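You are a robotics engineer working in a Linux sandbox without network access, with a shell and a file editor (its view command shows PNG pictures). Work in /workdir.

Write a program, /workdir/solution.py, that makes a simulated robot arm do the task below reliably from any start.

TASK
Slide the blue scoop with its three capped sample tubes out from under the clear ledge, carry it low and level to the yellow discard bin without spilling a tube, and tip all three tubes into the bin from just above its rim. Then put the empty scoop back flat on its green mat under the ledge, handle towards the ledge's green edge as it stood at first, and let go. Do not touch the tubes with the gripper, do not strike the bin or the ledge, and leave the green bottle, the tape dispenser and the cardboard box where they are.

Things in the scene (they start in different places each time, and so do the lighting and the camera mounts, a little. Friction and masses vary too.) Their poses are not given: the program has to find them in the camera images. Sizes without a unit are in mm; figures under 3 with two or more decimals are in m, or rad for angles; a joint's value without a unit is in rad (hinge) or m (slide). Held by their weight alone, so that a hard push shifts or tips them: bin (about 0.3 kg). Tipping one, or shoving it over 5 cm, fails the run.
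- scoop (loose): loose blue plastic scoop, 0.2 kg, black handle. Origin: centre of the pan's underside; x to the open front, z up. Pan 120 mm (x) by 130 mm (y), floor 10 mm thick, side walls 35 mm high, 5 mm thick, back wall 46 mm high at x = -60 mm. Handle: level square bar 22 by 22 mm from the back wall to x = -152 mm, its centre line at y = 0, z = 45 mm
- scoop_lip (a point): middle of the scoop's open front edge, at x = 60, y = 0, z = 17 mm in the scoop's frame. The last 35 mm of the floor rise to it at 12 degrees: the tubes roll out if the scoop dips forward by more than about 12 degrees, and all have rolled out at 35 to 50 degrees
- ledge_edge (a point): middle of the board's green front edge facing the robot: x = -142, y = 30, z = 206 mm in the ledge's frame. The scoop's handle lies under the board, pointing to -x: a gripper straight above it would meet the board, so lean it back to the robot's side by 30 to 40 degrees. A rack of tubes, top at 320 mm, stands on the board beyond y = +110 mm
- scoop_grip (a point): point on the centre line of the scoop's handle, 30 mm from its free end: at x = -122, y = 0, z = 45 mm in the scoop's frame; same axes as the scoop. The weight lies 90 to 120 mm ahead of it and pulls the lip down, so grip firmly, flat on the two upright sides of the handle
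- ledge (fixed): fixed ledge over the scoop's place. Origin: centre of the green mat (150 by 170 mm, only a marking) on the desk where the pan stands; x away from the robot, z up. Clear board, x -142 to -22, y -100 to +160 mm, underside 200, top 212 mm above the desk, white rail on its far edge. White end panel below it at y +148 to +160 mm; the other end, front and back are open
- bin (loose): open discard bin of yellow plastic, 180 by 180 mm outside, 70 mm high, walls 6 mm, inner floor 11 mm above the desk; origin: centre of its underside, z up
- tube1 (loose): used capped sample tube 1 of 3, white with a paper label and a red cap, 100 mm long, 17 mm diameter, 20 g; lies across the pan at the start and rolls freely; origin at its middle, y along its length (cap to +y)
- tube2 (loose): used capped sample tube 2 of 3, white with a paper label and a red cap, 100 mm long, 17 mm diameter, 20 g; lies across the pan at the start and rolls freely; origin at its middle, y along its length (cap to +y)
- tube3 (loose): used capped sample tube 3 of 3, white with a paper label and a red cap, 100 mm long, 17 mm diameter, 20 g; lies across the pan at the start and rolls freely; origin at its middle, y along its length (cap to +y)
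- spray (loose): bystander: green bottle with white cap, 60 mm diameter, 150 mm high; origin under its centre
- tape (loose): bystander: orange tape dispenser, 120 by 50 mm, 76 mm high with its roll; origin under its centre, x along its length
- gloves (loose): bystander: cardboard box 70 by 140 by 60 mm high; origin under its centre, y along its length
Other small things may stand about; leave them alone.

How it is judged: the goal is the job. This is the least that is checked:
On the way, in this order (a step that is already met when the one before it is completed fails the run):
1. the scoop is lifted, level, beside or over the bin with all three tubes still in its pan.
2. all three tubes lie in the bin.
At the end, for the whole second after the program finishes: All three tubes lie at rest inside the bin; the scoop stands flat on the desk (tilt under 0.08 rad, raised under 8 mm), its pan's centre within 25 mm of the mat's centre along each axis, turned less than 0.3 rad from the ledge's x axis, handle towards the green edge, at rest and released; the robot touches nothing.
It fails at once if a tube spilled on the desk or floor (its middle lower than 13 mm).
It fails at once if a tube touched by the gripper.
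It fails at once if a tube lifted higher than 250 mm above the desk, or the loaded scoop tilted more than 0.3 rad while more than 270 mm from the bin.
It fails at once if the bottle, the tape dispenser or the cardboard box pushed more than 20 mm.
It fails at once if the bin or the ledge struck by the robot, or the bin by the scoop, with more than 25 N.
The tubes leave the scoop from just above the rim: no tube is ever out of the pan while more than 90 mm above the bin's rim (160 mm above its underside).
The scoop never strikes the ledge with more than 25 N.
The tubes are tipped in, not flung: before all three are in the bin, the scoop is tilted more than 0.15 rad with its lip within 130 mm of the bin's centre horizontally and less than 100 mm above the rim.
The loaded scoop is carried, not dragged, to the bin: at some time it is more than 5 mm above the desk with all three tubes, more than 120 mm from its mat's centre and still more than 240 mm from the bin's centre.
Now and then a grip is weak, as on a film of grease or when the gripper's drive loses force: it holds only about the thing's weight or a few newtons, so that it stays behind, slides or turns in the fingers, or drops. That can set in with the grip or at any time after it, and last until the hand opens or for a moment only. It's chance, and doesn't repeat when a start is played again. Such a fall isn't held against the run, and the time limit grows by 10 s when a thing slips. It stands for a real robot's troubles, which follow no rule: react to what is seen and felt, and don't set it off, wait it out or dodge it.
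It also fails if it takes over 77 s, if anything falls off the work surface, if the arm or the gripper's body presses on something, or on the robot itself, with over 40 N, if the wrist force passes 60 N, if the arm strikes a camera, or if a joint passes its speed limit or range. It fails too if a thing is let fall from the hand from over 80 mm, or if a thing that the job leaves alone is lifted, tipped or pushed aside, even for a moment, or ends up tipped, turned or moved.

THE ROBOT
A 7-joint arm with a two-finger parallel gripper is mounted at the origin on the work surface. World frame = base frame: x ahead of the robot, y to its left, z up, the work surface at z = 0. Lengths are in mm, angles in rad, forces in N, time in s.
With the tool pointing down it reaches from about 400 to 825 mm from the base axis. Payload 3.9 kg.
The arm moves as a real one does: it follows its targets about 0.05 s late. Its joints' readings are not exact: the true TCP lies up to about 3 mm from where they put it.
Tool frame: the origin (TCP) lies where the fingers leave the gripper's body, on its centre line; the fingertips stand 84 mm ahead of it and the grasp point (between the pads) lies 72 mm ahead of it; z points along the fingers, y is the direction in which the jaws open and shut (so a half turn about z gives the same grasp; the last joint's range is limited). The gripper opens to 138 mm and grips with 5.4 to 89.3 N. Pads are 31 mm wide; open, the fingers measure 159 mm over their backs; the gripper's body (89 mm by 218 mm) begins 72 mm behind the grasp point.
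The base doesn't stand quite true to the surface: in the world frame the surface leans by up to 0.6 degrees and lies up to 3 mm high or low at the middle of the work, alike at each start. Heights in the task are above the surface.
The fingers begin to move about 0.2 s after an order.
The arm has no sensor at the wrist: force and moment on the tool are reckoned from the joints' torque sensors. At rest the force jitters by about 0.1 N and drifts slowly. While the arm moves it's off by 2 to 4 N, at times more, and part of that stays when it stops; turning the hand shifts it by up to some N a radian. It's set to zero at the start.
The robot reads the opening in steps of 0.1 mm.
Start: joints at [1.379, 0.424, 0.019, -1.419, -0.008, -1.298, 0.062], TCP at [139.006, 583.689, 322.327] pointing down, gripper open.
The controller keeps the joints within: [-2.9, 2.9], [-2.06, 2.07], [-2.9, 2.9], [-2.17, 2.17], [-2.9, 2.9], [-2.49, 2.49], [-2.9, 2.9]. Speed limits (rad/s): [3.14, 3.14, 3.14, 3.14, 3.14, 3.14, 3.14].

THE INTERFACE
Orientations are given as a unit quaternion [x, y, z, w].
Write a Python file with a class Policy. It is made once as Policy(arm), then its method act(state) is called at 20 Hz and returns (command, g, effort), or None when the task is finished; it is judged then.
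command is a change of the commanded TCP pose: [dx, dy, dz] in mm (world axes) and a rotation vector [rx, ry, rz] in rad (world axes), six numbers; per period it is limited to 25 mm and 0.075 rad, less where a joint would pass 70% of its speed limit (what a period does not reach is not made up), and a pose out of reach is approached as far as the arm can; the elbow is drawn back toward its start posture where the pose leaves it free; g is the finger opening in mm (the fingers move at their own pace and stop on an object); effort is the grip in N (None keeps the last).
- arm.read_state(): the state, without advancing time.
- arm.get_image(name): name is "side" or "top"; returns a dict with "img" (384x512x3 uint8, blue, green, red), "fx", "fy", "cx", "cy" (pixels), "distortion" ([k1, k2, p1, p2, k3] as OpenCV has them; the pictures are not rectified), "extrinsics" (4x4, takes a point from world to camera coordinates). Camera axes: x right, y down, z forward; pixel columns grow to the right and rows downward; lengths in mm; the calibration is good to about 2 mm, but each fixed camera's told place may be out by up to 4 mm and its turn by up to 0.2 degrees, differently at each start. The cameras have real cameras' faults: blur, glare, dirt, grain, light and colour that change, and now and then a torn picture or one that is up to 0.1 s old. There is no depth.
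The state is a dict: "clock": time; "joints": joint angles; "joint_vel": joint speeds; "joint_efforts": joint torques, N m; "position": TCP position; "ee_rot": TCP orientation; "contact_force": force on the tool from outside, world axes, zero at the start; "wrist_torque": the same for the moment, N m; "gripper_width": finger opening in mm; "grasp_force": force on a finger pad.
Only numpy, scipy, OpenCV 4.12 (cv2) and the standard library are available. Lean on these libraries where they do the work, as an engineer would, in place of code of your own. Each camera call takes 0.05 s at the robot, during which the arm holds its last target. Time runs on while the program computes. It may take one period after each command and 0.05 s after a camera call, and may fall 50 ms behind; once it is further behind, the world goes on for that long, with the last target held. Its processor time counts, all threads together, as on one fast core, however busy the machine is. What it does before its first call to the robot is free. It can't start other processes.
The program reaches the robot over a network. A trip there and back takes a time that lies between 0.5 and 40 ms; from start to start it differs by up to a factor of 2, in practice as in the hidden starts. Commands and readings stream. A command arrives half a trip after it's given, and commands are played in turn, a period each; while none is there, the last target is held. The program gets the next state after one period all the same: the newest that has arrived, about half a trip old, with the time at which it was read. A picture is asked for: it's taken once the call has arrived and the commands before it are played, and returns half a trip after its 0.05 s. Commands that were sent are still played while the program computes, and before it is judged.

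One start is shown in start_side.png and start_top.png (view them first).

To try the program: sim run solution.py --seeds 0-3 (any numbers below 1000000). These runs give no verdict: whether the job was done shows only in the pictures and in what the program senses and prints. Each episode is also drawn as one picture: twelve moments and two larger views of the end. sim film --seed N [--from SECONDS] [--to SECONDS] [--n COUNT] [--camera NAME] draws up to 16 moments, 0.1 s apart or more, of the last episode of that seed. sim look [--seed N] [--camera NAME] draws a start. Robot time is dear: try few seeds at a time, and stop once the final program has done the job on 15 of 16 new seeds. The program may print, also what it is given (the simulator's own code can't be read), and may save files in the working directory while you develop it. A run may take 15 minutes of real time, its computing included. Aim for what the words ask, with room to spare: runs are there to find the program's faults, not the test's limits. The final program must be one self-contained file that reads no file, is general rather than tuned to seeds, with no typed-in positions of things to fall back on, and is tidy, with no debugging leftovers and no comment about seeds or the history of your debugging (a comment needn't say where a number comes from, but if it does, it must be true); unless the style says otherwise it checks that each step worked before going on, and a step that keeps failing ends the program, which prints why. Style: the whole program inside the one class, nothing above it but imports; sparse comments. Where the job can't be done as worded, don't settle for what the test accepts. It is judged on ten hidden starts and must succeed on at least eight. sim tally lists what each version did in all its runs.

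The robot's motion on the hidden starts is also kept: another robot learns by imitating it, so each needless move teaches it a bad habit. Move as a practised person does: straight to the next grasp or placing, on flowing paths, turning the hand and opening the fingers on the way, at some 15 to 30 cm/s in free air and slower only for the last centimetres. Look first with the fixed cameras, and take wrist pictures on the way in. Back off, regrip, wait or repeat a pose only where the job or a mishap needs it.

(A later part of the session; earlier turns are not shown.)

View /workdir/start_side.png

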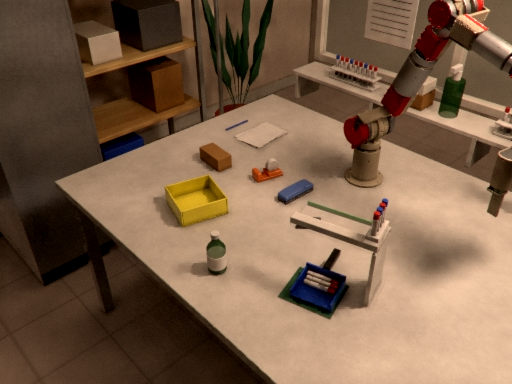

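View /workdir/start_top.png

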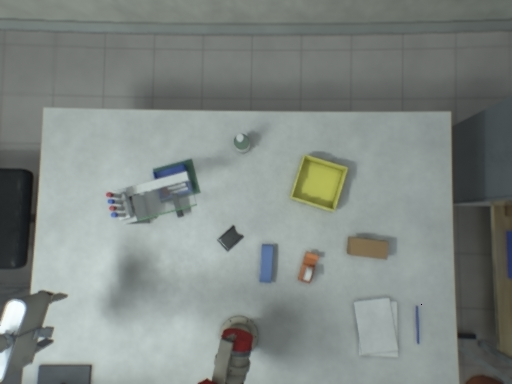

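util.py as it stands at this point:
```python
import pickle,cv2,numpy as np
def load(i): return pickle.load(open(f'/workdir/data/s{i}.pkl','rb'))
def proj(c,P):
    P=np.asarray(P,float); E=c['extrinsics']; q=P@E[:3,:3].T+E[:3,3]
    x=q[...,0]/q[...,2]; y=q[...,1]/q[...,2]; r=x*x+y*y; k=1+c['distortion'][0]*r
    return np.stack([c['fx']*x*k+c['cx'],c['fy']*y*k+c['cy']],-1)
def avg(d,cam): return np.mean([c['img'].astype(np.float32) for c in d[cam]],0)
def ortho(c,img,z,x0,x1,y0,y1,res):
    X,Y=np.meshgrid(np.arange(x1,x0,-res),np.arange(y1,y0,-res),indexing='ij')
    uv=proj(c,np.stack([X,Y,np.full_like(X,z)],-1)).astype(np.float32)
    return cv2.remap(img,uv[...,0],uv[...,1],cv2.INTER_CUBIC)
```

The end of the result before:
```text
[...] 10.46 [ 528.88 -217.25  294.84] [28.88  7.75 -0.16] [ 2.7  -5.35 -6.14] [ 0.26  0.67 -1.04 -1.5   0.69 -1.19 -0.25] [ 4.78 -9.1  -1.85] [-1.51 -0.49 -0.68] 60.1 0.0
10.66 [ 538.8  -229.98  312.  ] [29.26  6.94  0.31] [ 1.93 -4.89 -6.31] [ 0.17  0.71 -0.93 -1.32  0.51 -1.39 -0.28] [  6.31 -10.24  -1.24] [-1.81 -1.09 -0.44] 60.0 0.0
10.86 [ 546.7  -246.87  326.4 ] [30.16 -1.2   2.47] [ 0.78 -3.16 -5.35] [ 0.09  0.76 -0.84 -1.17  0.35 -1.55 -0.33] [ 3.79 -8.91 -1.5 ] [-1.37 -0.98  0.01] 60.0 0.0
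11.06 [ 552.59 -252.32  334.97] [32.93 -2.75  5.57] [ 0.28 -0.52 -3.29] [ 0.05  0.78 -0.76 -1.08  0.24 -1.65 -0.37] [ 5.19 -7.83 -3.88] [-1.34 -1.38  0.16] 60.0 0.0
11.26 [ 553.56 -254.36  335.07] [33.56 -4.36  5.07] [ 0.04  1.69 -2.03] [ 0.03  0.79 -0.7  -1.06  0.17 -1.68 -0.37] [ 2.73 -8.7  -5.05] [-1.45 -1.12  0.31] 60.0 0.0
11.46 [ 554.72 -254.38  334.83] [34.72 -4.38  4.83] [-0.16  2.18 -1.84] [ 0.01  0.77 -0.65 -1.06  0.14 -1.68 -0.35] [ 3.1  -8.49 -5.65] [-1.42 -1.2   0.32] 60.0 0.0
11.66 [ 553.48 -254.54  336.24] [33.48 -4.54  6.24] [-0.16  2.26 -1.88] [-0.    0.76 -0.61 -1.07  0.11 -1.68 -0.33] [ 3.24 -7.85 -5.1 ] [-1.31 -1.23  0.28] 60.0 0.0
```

```bash
cd /workdir; cat > fit_fk.py <<'E'
import pickle,numpy as np
from scipy.spatial.transform import Rotation as R
from scipy.optimize import least_squares
np.set_printoptions(precision=3,suppress=True,linewidth=200)
log,pics=pickle.load(open('data/probe.pkl','rb'))
Q=np.array([l[0]['joints'] for l in log]);P=np.array([l[0]['position'] for l in log]);Rm=R.from_quat([l[0]['ee_rot'] for l in log])
import itertools
def rots(q,ax):
    r=R.identity(len(q)); out=[]
    for i in range(7):
        r=r*R.from_rotvec(q[:,i:i+1]*ax[i]); out.append(r)
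    return out
Z=np.array([0,0,1.]);Y=np.array([0,1.,0])
best=[]
for sg in itertools.product([1,-1],repeat=5):
    ax=[Z,Y,Z*sg[0],Y*sg[1],Z*sg[2],Y*sg[3],Z*sg[4]]
    d=rots(Q,ax)[-1].inv()*Rm; m=d.mean(); best.append(((d*m.inv()).magnitude().std()+(d*m.inv()).magnitude().mean(),sg,m.as_rotvec()))
best.sort(key=lambda b:b[0]); print(best[:2])
sg=best[0][1]; ax=[Z,Y,Z*sg[0],Y*sg[1],Z*sg[2],Y*sg[3],Z*sg[4]]
rs=[R.identity(len(Q))]+rots(Q,ax)
A=np.concatenate([r.as_matrix() for r in rs],2).reshape(-1,24)
x,res,rk,sv=np.linalg.lstsq(A,P.ravel(),rcond=1e-6); print(x.reshape(8,3),rk,np.abs(A@x-P.ravel()).max())
E
python3 fit_fk.py
```

View /workdir/pics/film_16_0.png

```text
[(np.float64(6.14585193498873e-16), (1, -1, 1, -1, 1), array([-0.   , -0.   ,  3.142])), (np.float64(0.8316600582113887), (1, 1, -1, 1, -1), array([-1.374,  0.   ,  2.306]))]
[[ -0.      0.    116.95 ]
 [ -0.     32.8   116.95 ]
 [ -0.     32.8   250.95 ]
 [  0.    -28.52  250.95 ]
 [  0.    -28.52  203.06 ]
 [ -0.    -20.685 203.06 ]
 [  0.    -20.685 129.52 ]
 [  0.     -0.    129.52 ]] 17 9.094947017729282e-13
```

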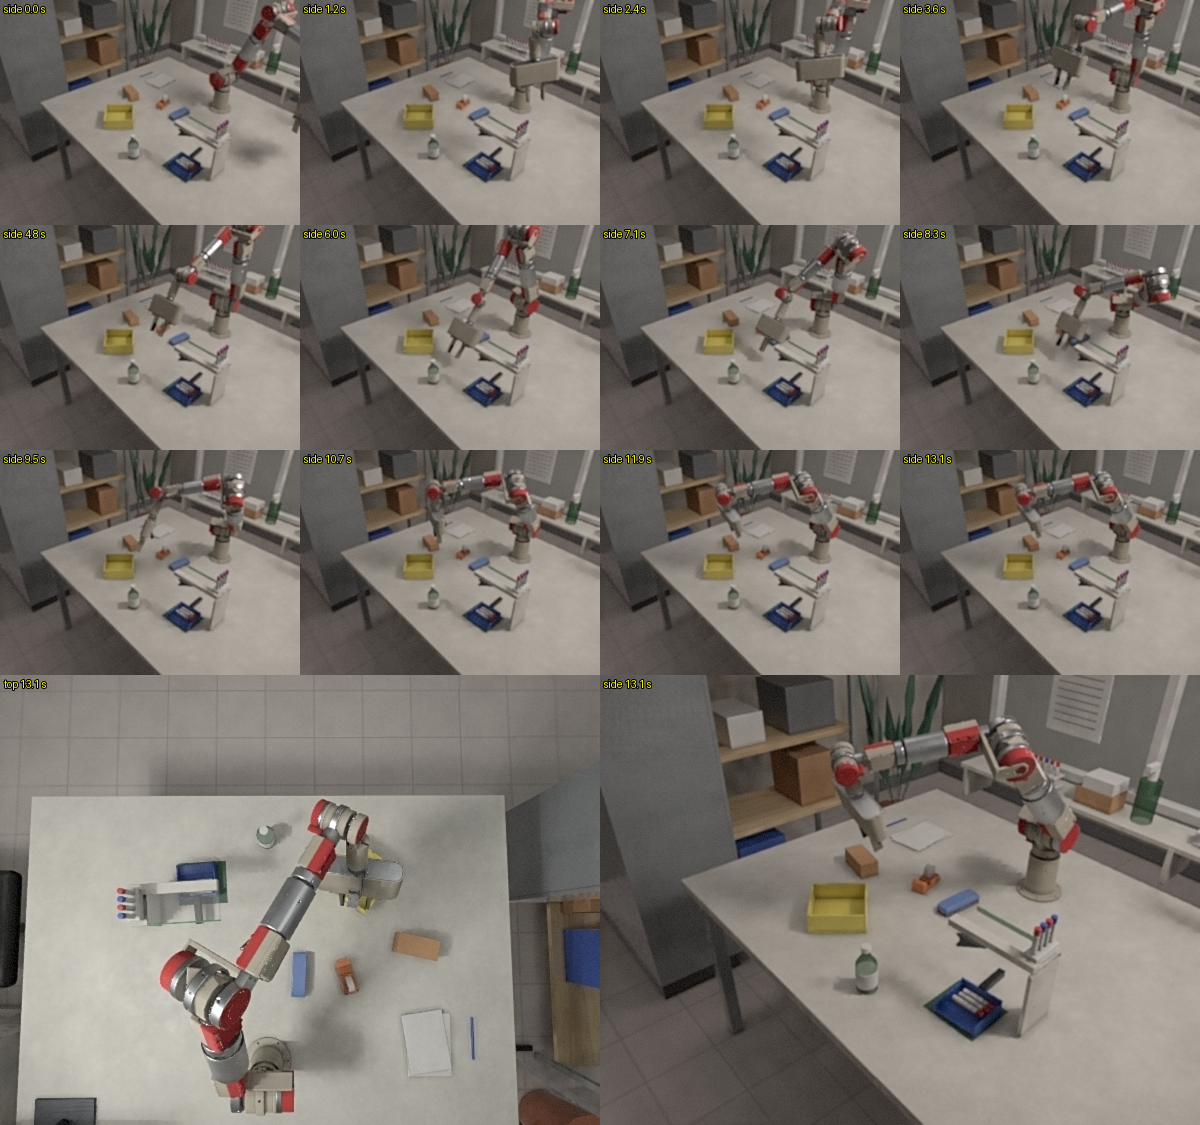

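```bash
cd /workdir; cat > z2.py <<'E'
from util import *
def norm(img):
    small=cv2.resize(img,None,fx=.25,fy=.25,interpolation=cv2.INTER_AREA).astype(np.uint8)
    desk=cv2.medianBlur(cv2.morphologyEx(small,cv2.MORPH_CLOSE,np.ones((5,5))),25)
    desk=cv2.resize(cv2.GaussianBlur(desk.astype(np.float32),(0,0),2),img.shape[1::-1])
    return img/(desk+1)
rows=[]
for i in (0,4,5,9,10,11,12,13):
    d=load(i); r=[]
    for cam in ('side','top'):
        n=norm(np.median([c['img'] for c in d[cam][:3]],0).astype(np.float32))
        n=n[130:330,140:420] if cam=='side' else n[105:305,90:370]
        b,g,rr=cv2.split(n); m=(b+g+rr)/3+.15
        blue=(b-(g+rr)/2)/m; green=(g-np.maximum(b,rr))/m
        r+= [n*200,cv2.merge([blue*300,green*1200,(np.minimum(g,rr)-b)/m*300])]
    rows.append(np.hstack(r))
im=np.clip(np.vstack(rows),0,255).astype(np.uint8)
cv2.imwrite('pics/z.png',cv2.resize(im,None,fx=1.3,fy=1.3))
log,pics=pickle.load(open('data/probe.pkl','rb'))
cv2.imwrite('pics/z3.png',np.vstack([np.hstack([cv2.resize(p[1]['img'][20:280,170:430],None,fx=3,fy=3,interpolation=cv2.INTER_CUBIC),cv2.resize(p[2]['img'][100:360,110:370],None,fx=3,fy=3,interpolation=cv2.INTER_CUBIC)]) for p in pics[:2]]))
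E
python3 z2.py
```

View /workdir/pics/z.png

View /workdir/pics/z3.png

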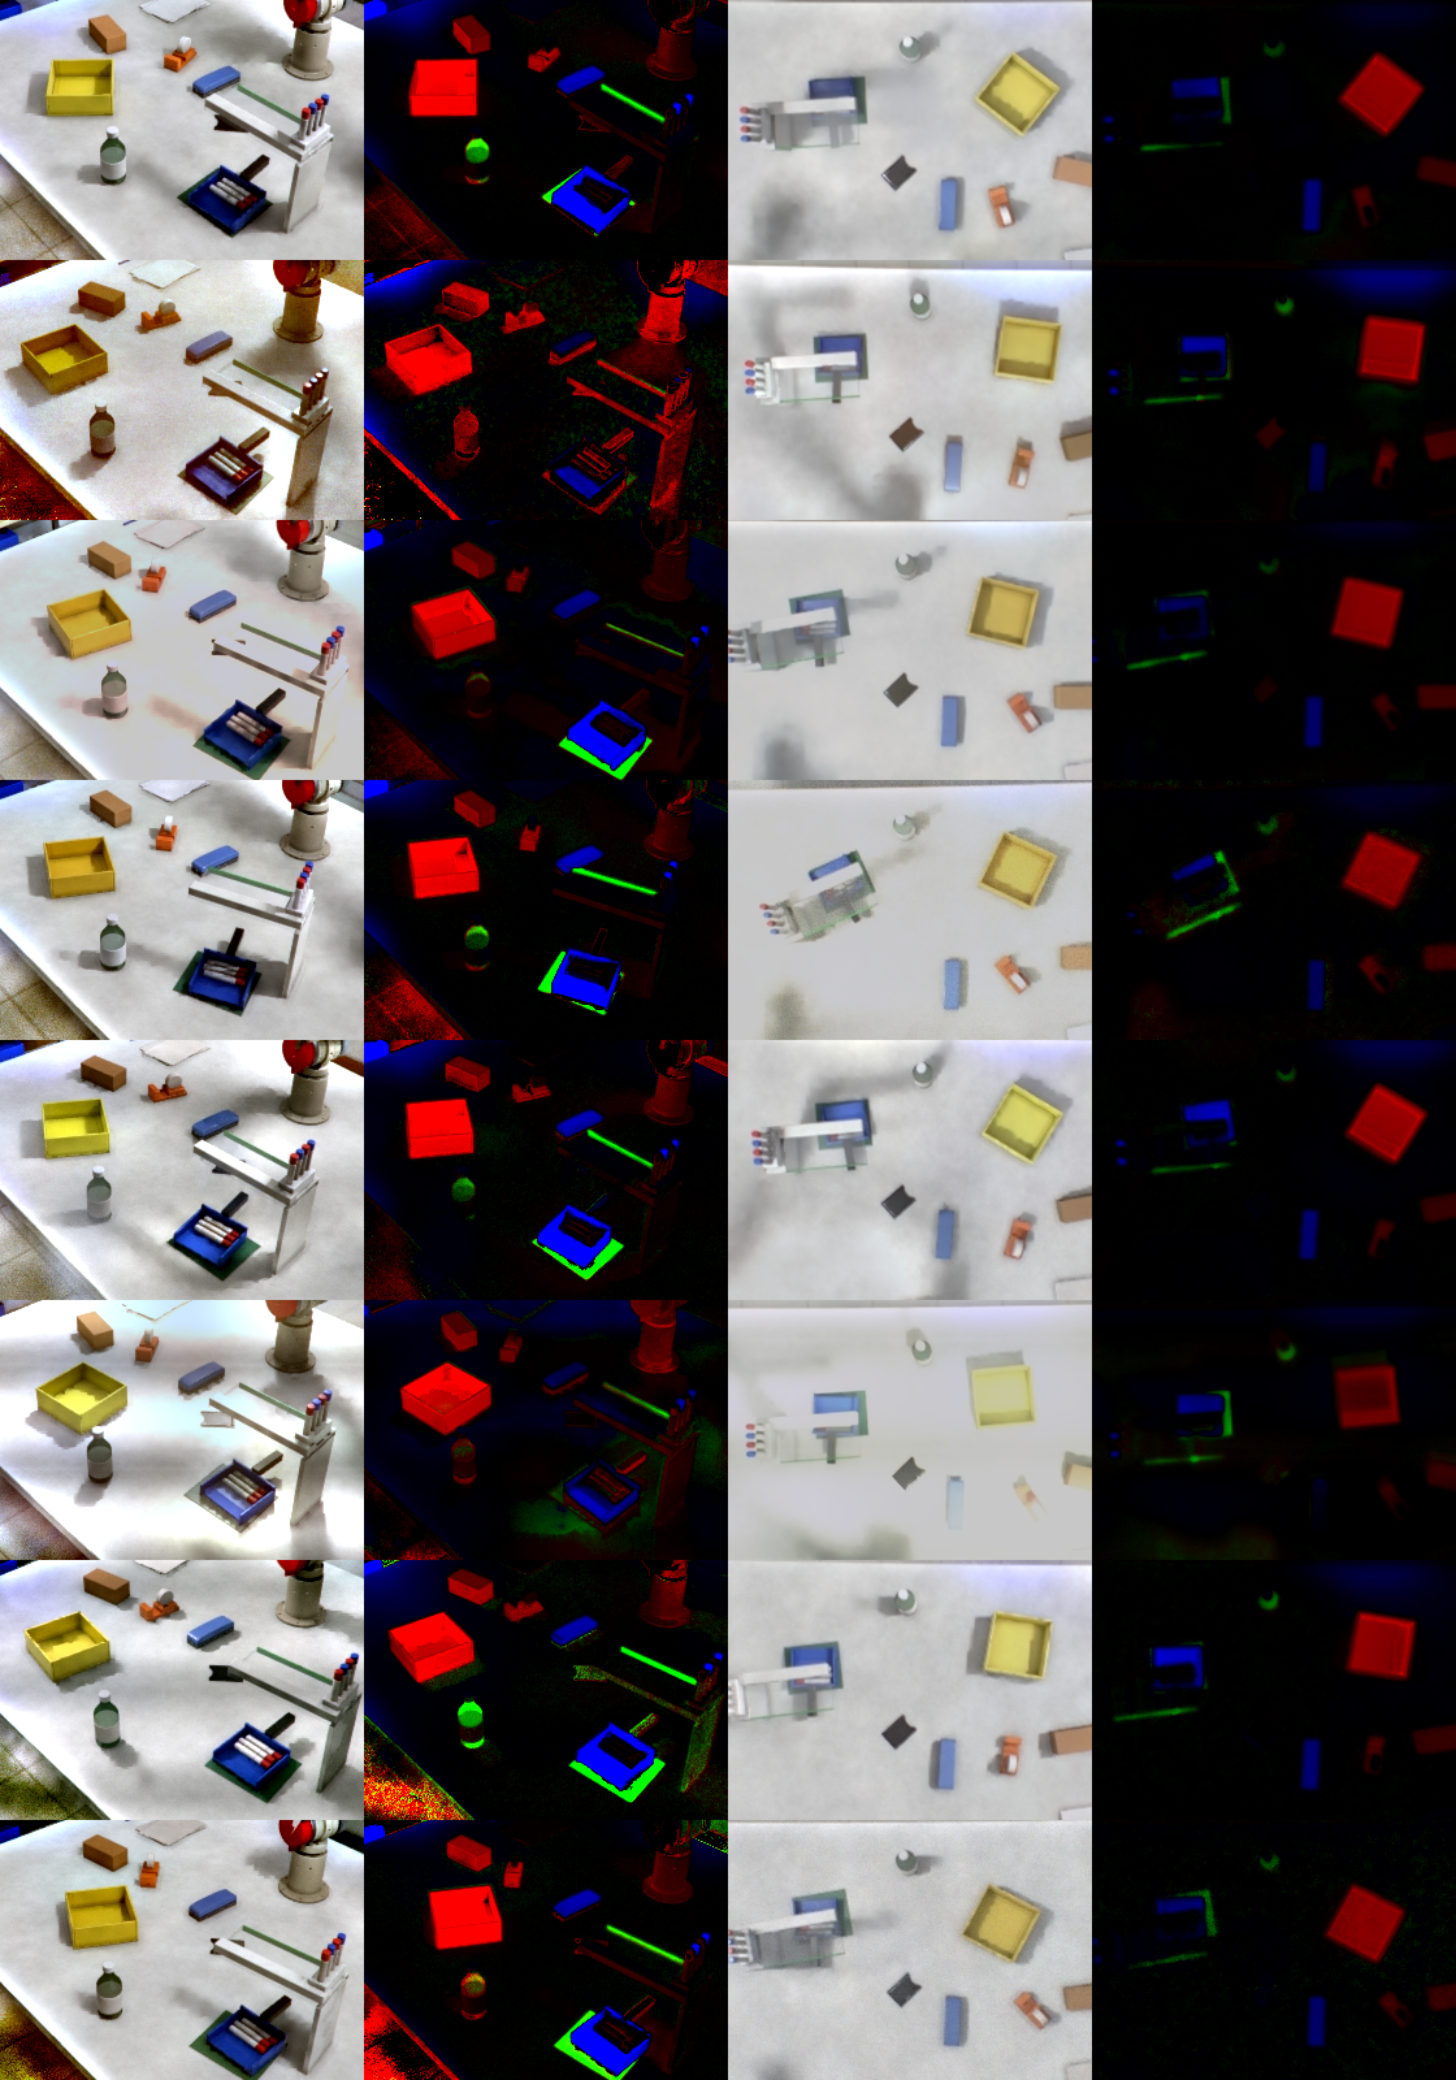

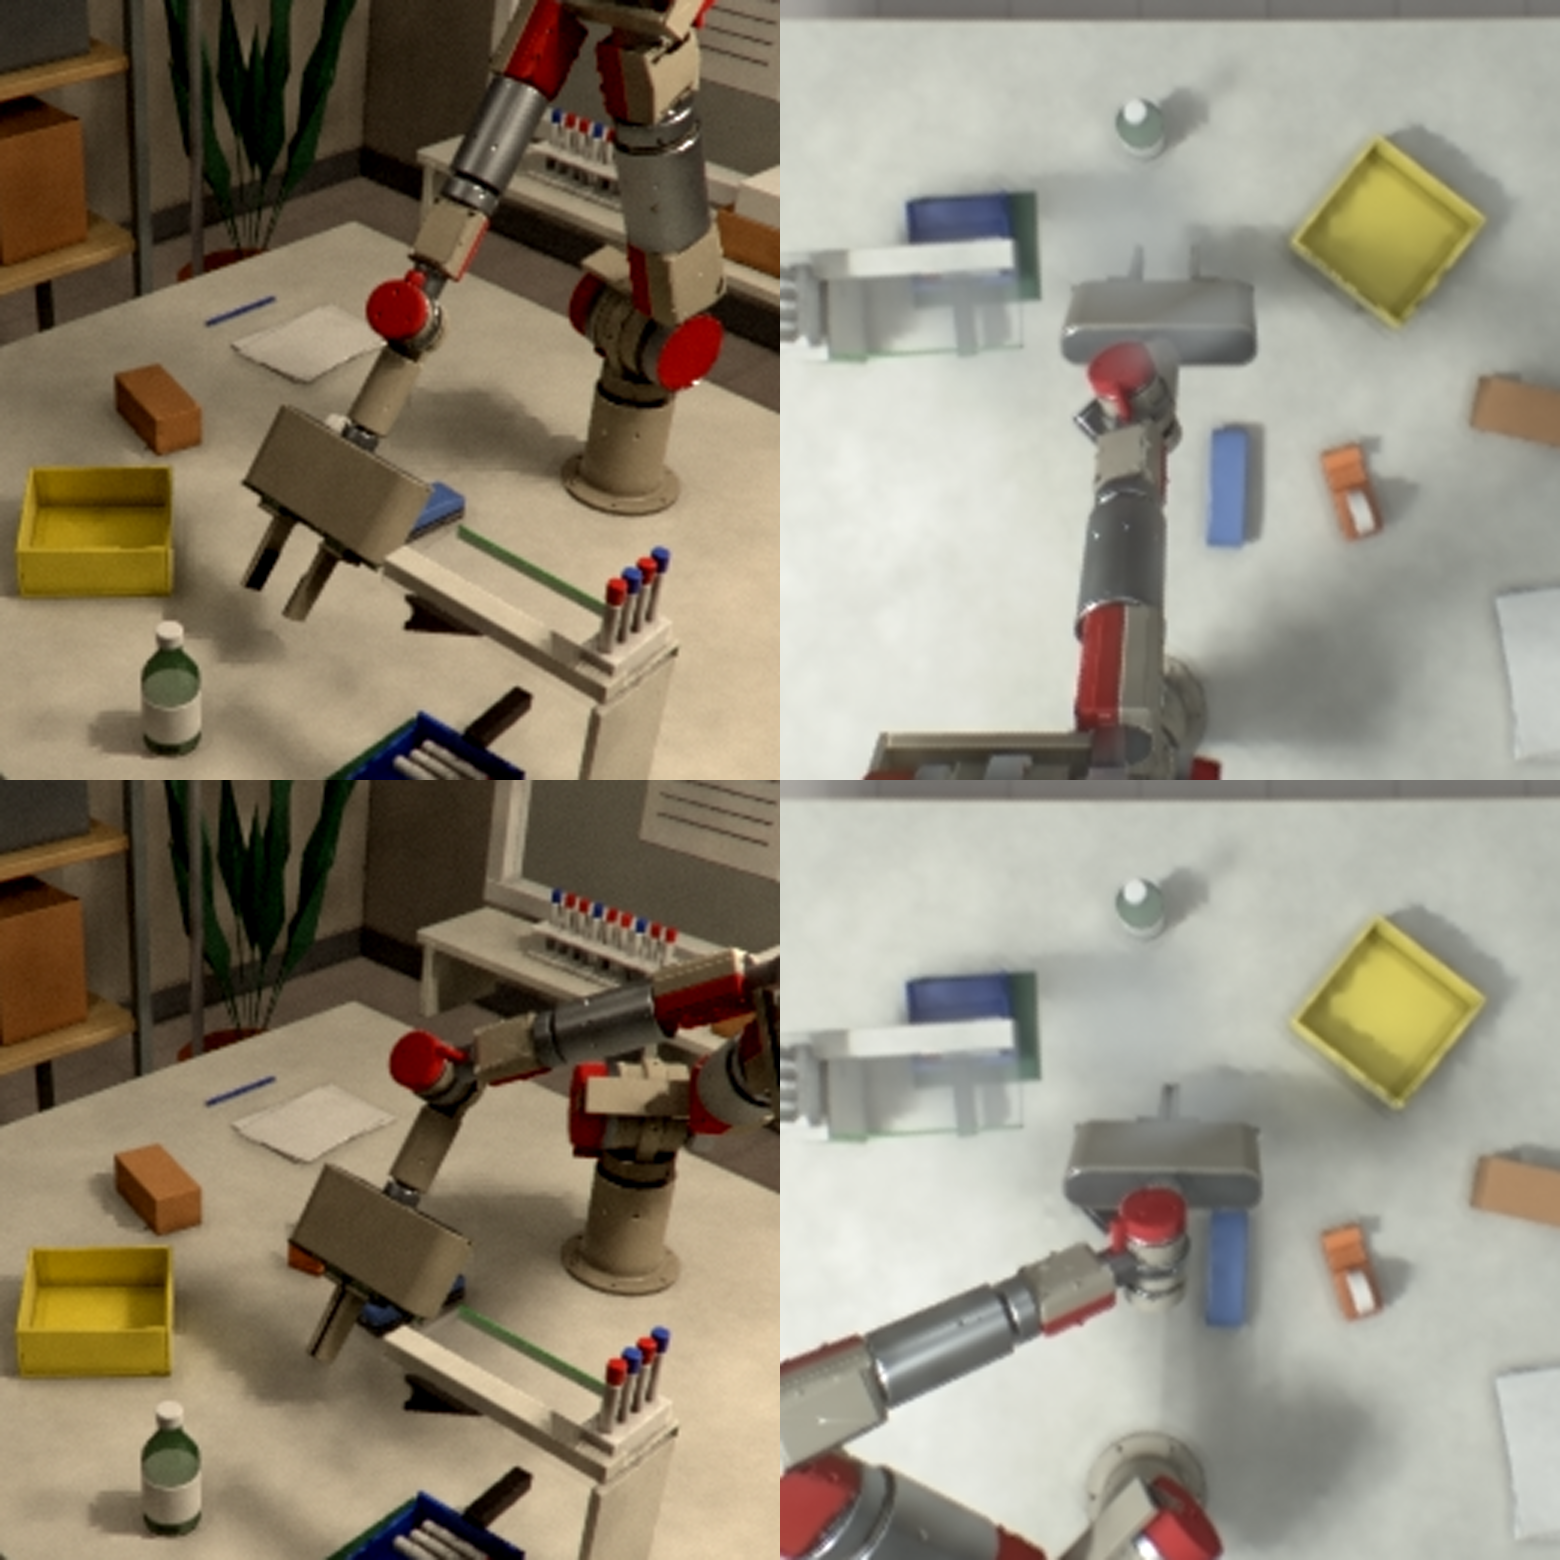

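```bash
cd /workdir; cat > vis.py <<'E'
import itertools

import cv2
import numpy as np
from scipy.optimize import least_squares
from scipy.spatial.transform import Rotation


class Vision:
    # Boxes are (x0, x1, y0, y1, z0, z1) in their owner's frame; planar poses are (x, y, yaw).
    PAN = [(-60, 60, -65, 65, 0, 35), (-60, -55, -65, 65, 0, 46)]
    HANDLE = [(-152, -60, -11, 11, 34, 56)]
    MAT = [(-75, 75, -85, 85, 0, 1)]
    EDGE = [(-143, -141, -100, 160, 200, 212)]
    BOARD = [(-142, -22, -100, 160, 200, 212)]
    RAIL = [(-52, -20, -100, 160, 200, 226)]
    PANEL = [(-142, -22, 148, 160, 0, 200)]
    RACK = [(-142, -22, 110, 160, 212, 320)]
    BIN = [(-90, 90, -90, 90, 0, 70)]

    @staticmethod
    def corners(boxes):
        return np.array([c for b in boxes for c in itertools.product(b[:2], b[2:4], b[4:])], float)

    @staticmethod
    def lattice(*axes):
        return np.stack(np.meshgrid(*axes, indexing="ij"), -1).reshape(-1, len(axes)).astype(float)

    @staticmethod
    def place(pose, points):
        x, y, yaw = np.moveaxis(np.asarray(pose, float)[..., None, :3], -1, 0)
        c, s = np.cos(yaw), np.sin(yaw)
        px, py, pz = np.asarray(points, float).T
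        return np.stack([x + c * px - s * py, y + s * px + c * py, pz + 0 * x], -1)

    @staticmethod
    def project(view, points):
        q = points @ view["P"][:, :3].T + view["P"][:, 3]
        return q[..., :2] / q[..., 2:]

    @staticmethod
    def sample(image, uv):
        flat = uv.reshape(-1, uv.shape[-2], 2).astype(np.float32)
        return cv2.remap(image, flat, None, cv2.INTER_LINEAR).reshape(uv.shape[:-1])

    def make_view(self, shots):
        cam = shots[0]
        K = np.array([[cam["fx"], 0, cam["cx"]], [0, cam["fy"], cam["cy"]], [0, 0, 1]])
        image = cv2.undistort(np.mean([s["img"] for s in shots], 0, np.float32), K, cam["distortion"])
        small = cv2.resize(image, None, fx=0.25, fy=0.25, interpolation=cv2.INTER_AREA).astype(np.uint8)
        desk = cv2.medianBlur(cv2.morphologyEx(small, cv2.MORPH_CLOSE, np.ones((5, 5))), 25)
        desk = cv2.resize(cv2.GaussianBlur(desk.astype(np.float32), (0, 0), 2), image.shape[1::-1])
        b, g, r = cv2.split(cv2.GaussianBlur(image, (0, 0), 0.6) / (desk + 1))
        grey = (b + g + r) / 3
        level = grey + 0.2
        return {"P": K @ cam["extrinsics"][:3], "dark": 1 - grey, 'raw':image,
                "blue": np.clip((b - (g + r) / 2) / level, -0.1, 0.6),
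                "green": np.clip((g - (b + r) / 2) / level, -0.05, 0.3),
                "yellow": np.clip((np.minimum(g, r) - b) / level, 0, 0.8),
                "red": (r - np.maximum(g, b)) / level}

    def search(self, views, probes, poses):
        """The pose whose probe points, as (points, colour, weight), best match the pictures."""
        score = sum(weight * self.sample(view[colour], self.project(view, self.place(poses, points))).mean(-1)
                    for view in views for points, colour, weight in probes)
        return poses[score.argmax()], score.max()

    def near(self, pose, span, step, turn, turn_step):
        shifts = np.arange(-span, span + 1, step)
        return pose + self.lattice(shifts, shifts, np.arange(-turn, turn + 1e-6, turn_step))

    def workspace(self, step):
        poses = self.lattice(np.arange(150, 860, step), np.arange(-700, 701, step), [0])
        return poses[np.hypot(*poses.T[:2]) < 900]

    def outline(self, view, pose, boxes, covers):
        """Points on a convex part's silhouette that no cover hides, with their outward normals."""
        vertices = self.corners(boxes)
        uv = self.project(view, self.place(pose, vertices))
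        ring = cv2.convexHull(uv.astype(np.float32), returnPoints=False).ravel()
        points, normals = [], []
        for i, j in zip(ring, np.roll(ring, -1)):
            d = uv[j] - uv[i]
            length = np.hypot(*d)
            for t in np.arange(1.25, length - 1, 1.5) / length:
                points.append(vertices[i] + t * (vertices[j] - vertices[i]))
                normals.append([d[1] / length, -d[0] / length])
        points, normals = np.array(points), np.array(normals)
        uv = self.project(view, self.place(pose, points))
        seen = np.ones(len(uv), bool)
        for cover in covers:
            hull = cv2.convexHull(self.project(view, cover).astype(np.float32))
            seen &= [cv2.pointPolygonTest(hull, p, True) < -1.5 for p in uv.tolist()]
        return points[seen], normals[seen]

    def refine(self, views, poses, parts):
        """Fit planar poses to colour edges; each camera may shift its picture by about a pixel.

        parts(poses) lists (owner's index, boxes, colour, covers). Returns the poses and, for each
        part, the number of outline points that lie on an edge."""
        def residuals(x):
            shifts = x[3 * len(poses):].reshape(-1, 2)
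            return [((self.project(views[v], self.place(x[3 * k:3 * k + 3], points)) + shifts[v] - found)
                     * normals).sum(1) for _, v, k, points, normals, found in matches]

        def stacked(x):
            return np.concatenate(residuals(x) + [x[3 * len(poses):] * 0.5])

        x = np.r_[np.ravel(poses), np.zeros(2 * len(views))]
        for reach in (5, 3, 2, 2):
            poses, shifts = x[:3 * len(poses)].reshape(-1, 3), x[3 * len(poses):].reshape(-1, 2)
            offsets = np.arange(-reach, reach + 0.1, 0.25)
            matches = []
            for n, (k, boxes, colour, covers) in enumerate(parts(poses)):
                for v, view in enumerate(views):
                    points, normals = self.outline(view, poses[k], boxes, covers)
                    if not len(points):
                        continue
                    uv = self.project(view, self.place(poses[k], points)) + shifts[v]
                    line = uv[:, None] + offsets[:, None] * normals[:, None]
                    step = (self.sample(view[colour], line - 0.75 * normals[:, None])
                            - self.sample(view[colour], line + 0.75 * normals[:, None]))
                    best = step.argmax(1)
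                    good = (step.max(1) > self.CONTRAST[colour]) & (best > 0) & (best < len(offsets) - 1)
                    matches.append((n, v, k, points[good], normals[good], line[good, best[good]]))
            x = least_squares(stacked, x, loss="soft_l1", f_scale=0.5, x_scale="jac", ftol=1e-4).x
        support = np.zeros(n + 1)
        for match, error in zip(matches, residuals(x)):
            support[match[0]] += np.sum(np.abs(error) < 1)
        self.dbg=(matches,x[3 * len(poses):].reshape(-1, 2))
        return x[:3 * len(poses)].reshape(-1, 3), support
    CONTRAST = {"dark": 0.06, "blue": 0.03, "green": 0.012, "yellow": 0.05}

    def spot_scoop(self, views):
        floor = self.lattice(np.linspace(-45, 45, 5), np.linspace(-50, 50, 5), [18])
        walls = np.r_[self.lattice(np.linspace(-50, 50, 5), [-60, 60], [28]),
                      self.lattice([-56, 40, 52], np.linspace(-50, 50, 5), [20])]
        around = np.r_[self.lattice(np.linspace(-50, 50, 4), [-95, 95], [20]),
                       self.lattice([-110, 90], np.linspace(-60, 60, 4), [20])]
        bar = self.lattice(np.linspace(-145, -80, 6), [0], [48])
        flanks = self.lattice(np.linspace(-145, -100, 3), [-32, 32], [48])
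        probes = [(walls, "blue", 2), (around, "blue", -2), (bar, "dark", 1), (flanks, "dark", -1)]
        spots, found = self.workspace(15), []
        for _ in range(2):
            spot, _ = self.search(views, [(floor, "blue", 1), (floor, "dark", 0.15)], spots)
            spots = spots[np.hypot(*(spots - spot).T[:2]) > 150]
            found.append(self.search(views, probes, self.near(spot, 27, 9, np.pi, 0.12)))
        pose = max(found, key=lambda f: f[1])[0]
        return self.search(views, probes, self.near(pose, 12, 4, 0.15, 0.03))[0]

    def spot_ledge(self, views, scoop):
        along = np.linspace(-95, 105, 12)
        mat = np.r_[self.lattice(np.linspace(-70, 70, 5), [-79, 79], [0]), self.lattice([69], [-40, 0, 40], [0])]
        probes = [(self.lattice([-142], along, [206]), "green", 6),
                  (self.lattice([-160, -124], along[::2], [206]), "green", -6),
                  (mat, "dark", 1), (mat * 1.2, "dark", -1)]
        return self.search(views, probes, self.near(scoop, 30, 5, 0.3, 0.04))[0]

    def station_parts(self, poses):
        pan, handle = (self.place(poses[0], self.corners(b)) for b in (self.PAN, self.HANDLE))
        rail, panel, rack = (self.place(poses[1], self.corners(b)) for b in (self.RAIL, self.PANEL, self.RACK))
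        return [(0, self.PAN, "blue", [handle, rail, panel]),
                (0, self.HANDLE, "dark", [pan, rail, panel]),
                (1, self.MAT, "dark", [pan, handle, rail, panel]),
                (1, self.EDGE, "green", [rack, rail])]

    def find_bin(self, views):
        inside = self.lattice(np.linspace(-75, 75, 5), np.linspace(-75, 75, 5), [45])
        spot, _ = self.search(views, [(inside, "yellow", 1)], self.workspace(15))
        rim = np.r_[self.lattice(np.linspace(-82, 82, 6), [-82, 82], [66]),
                    self.lattice([-82, 82], np.linspace(-50, 50, 4), [66])]
        pose, _ = self.search(views, [(rim, "yellow", 1), (rim * [1.25, 1.25, 1], "yellow", -1)],
                              self.near(spot, 24, 6, np.pi / 4, 0.08))
        (pose,), support = self.refine(views, [pose], lambda poses: [(0, self.BIN, "yellow", [])])
        return pose, support

    def find_bottle(self, views, ledge):
        angles = np.arange(8) * np.pi / 4
        ring = np.c_[np.cos(angles), np.sin(angles), np.zeros(8)]
        shoulder, clear = ring * 20 + [0, 0, 105], ring * 62 + [0, 0, 105]
        spots = self.workspace(8)
        spots = spots[np.hypot(*(spots[:, :2] - self.place(ledge, [(-50, 30, 0)])[0, :2]).T) > 150]
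        probes = [(shoulder, "green", 3), (clear, "green", -3), (shoulder, "dark", 1), (clear, "dark", -1),
                  (shoulder, "yellow", -1), (shoulder, "blue", -1)]
        return self.search(views, probes, spots)
E
cat > tv.py <<'E'
import sys,time
from util import *
from vis import Vision
np.set_printoptions(precision=2,suppress=True,linewidth=200)
V=Vision(); tiles=[]
for i in range(int(sys.argv[1]),int(sys.argv[2])):
    d=load(i); t=[time.process_time()]
    views=[V.make_view(d[c][:2]) for c in ('side','top')]; t.append(time.process_time())
    s0=V.spot_scoop(views); t.append(time.process_time())
    l0=V.spot_ledge(views,s0); t.append(time.process_time())
    (s,l),sup=V.refine(views,[s0,l0],V.station_parts); m,sh=V.dbg; t.append(time.process_time())
    b,bs=V.find_bin(views); t.append(time.process_time())
    bo,bsc=V.find_bottle(views,l); t.append(time.process_time())
    c,sn=np.cos(l[2]),np.sin(l[2]); e=s-l
    print(i,'scoop',s,'ledge',l,'rel',np.array([c*e[0]+sn*e[1],-sn*e[0]+c*e[1],e[2]]),sup,sh.ravel(),'bin',b,bs,'bot',bo[:2],round(bsc,2))
    row=[]
    for v,view in enumerate(views):
        u0=(V.project(view,V.place(l,[(-60,30,90)]))[0]-(65,70) if v==0 else V.project(view,V.place(l,[(-40,30,90)]))[0]-(50,50)).astype(int); n=130 if v==0 else 100; k=390/n
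        im=cv2.resize(view['raw'][u0[1]:u0[1]+n,u0[0]:u0[0]+n],(390,390),interpolation=cv2.INTER_CUBIC); im=np.clip(im*200/np.median(im.reshape(-1,3),0),0,255).astype(np.uint8)
        for pose,bx in ((s,V.PAN),(s,V.HANDLE),(l,V.MAT),(l,V.EDGE),(l,V.RAIL),(l,V.PANEL)):
            uv=(V.project(view,V.place(pose,V.corners(bx)))+sh[v]-u0+.5)*k-.5
            cv2.polylines(im,[(cv2.convexHull(uv.astype(np.float32))*16).astype(np.int32)],True,(0,0,255),1,cv2.LINE_AA,4)
        for mm in m:
            if mm[1]==v:
                for p in (mm[5]-u0+.5)*k-.5: cv2.circle(im,tuple(p.round().astype(int).tolist()),1,(0,255,255),-1)
        row.append(im)
    tiles.append(np.hstack(row))
print(np.diff(t))
if len(tiles)%2: tiles.append(tiles[0]*0)
cv2.imwrite('pics/z.png',np.vstack([np.hstack(tiles[j:j+2]) for j in range(0,len(tiles),2)]))
E
OMP_NUM_THREADS=1 python3 tv.py 0 14; OMP_NUM_THREADS=1 python3 tv.py 4 12 >/dev/null
```

View /workdir/pics/z.png

```text
0 scoop [607.12 244.42   0.11] ledge [602.13 232.89   0.05] rel [ 5.59 11.25  0.06] [ 97.  52. 126.  81.] [-0.7   0.97 -0.5  -2.4 ] bin [ 606.48 -335.78   -0.67] [190.] bot [758.  12.] 1.4
1 scoop [591.25 307.9    0.45] ledge [593.89 312.45   0.47] rel [-4.42 -2.85 -0.02] [100.  51. 174. 132.] [-1.06  1.83 -2.05 -0.72] bin [ 583.89 -343.08   -0.11] [201.] bot [766.  -4.] 1.74
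2 scoop [574.14 245.42  -0.01] ledge [572.82 237.68   0.08] rel [ 1.96  7.61 -0.09] [119.  49. 135.  98.] [-4.72  4.74  0.29 -4.24] bin [ 621.42 -327.88   -0.44] [186.] bot [782.  28.] 1.03
3 scoop [557.85 216.43   0.23] ledge [565.61 221.14   0.31] rel [-8.83 -2.12 -0.08] [110.  45. 140.  92.] [-0.25  2.74 -1.26 -2.23] bin [ 599.67 -274.66   -0.7 ] [219.] bot [790. -20.] 1.25
4 scoop [630.26 254.93  -0.  ] ledge [629.2  259.66   0.08] rel [ 0.66 -4.8  -0.09] [ 93.  55. 139.  92.] [ 0.33  0.79 -0.23  1.01] bin [ 647.43 -320.52   -0.13] [176.] bot [790.   4.] 0.84
5 scoop [605.9  288.17   0.07] ledge [612.87 292.08   0.17] rel [-7.54 -2.65 -0.1 ] [103.  50. 140. 107.] [-0.1   2.28 -1.09 -1.09] bin [ 580.03 -277.39   -0.27] [189.] bot [766.  28.] 0.89
6 scoop [596.81 246.48   0.18] ledge [590.42 241.7    0.21] rel [ 7.25  3.33 -0.04] [103.  48. 124. 108.] [-2.2   2.89  0.47 -2.12] bin [ 562.54 -261.22   -0.2 ] [196.] bot [390.  28.] 1.07
7 scoop [593.12 309.09   0.23] ledge [598.64 300.01   0.15] rel [-4.09  9.81  0.08] [110.  45. 159. 109.] [-0.5   3.08 -1.46 -1.46] bin [ 628.27 -297.46   -0.53] [198.] bot [766.   4.] 1.08
8 scoop [589.27 312.49   0.37] ledge [585.37 314.51   0.4 ] rel [ 2.81 -3.38 -0.03] [130.  45. 146. 125.] [-0.45  0.4  -0.67 -1.71] bin [ 579.38 -292.6     0.03] [216.] bot [758. -20.] 1.29
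9 scoop [616.03 244.85   0.49] ledge [618.52 234.49   0.4 ] rel [ 1.76 10.51  0.09] [ 97.  31. 141. 120.] [-1.06  2.03 -0.49 -1.97] bin [ 620.79 -339.23   -0.48] [205.] bot [790.  36.] 1.02
10 scoop [614.19 216.01   0.2 ] ledge [612.14 226.63   0.11] rel [  0.83 -10.79   0.09] [119.  52. 140.  97.] [-2.4   2.64  0.83 -3.88] bin [ 598.29 -333.83   -0.53] [163.] bot [398.  28.] 1.09
11 scoop [563.56 270.15  -0.03] ledge [569.18 260.4    0.07] rel [-4.97 10.1  -0.1 ] [ 93.  57. 124.  99.] [-2.62  1.39 -0.26 -0.28] bin [ 573.63 -260.49    0.09] [216.] bot [766.  -4.] 1.07
12 scoop [570.82 300.84   0.03] ledge [572.73 310.54   0.13] rel [-3.12 -9.38 -0.09] [120.  54. 151. 109.] [-2.25  2.68 -1.31 -3.25] bin [ 606.24 -314.16   -0.17] [208.] bot [790.  28.] 1.73
13 scoop [598.46 314.53   0.05] ledge [609.09 302.87   0.16] rel [-8.59 13.23 -0.11] [ 99.  41. 135. 110.] [-2.16  1.05 -0.15 -3.61] bin [ 571.67 -272.43   -0.51] [203.] bot [774.  36.] 1.45
[0.03 0.06 0.01 0.09 0.04 0.07]
```

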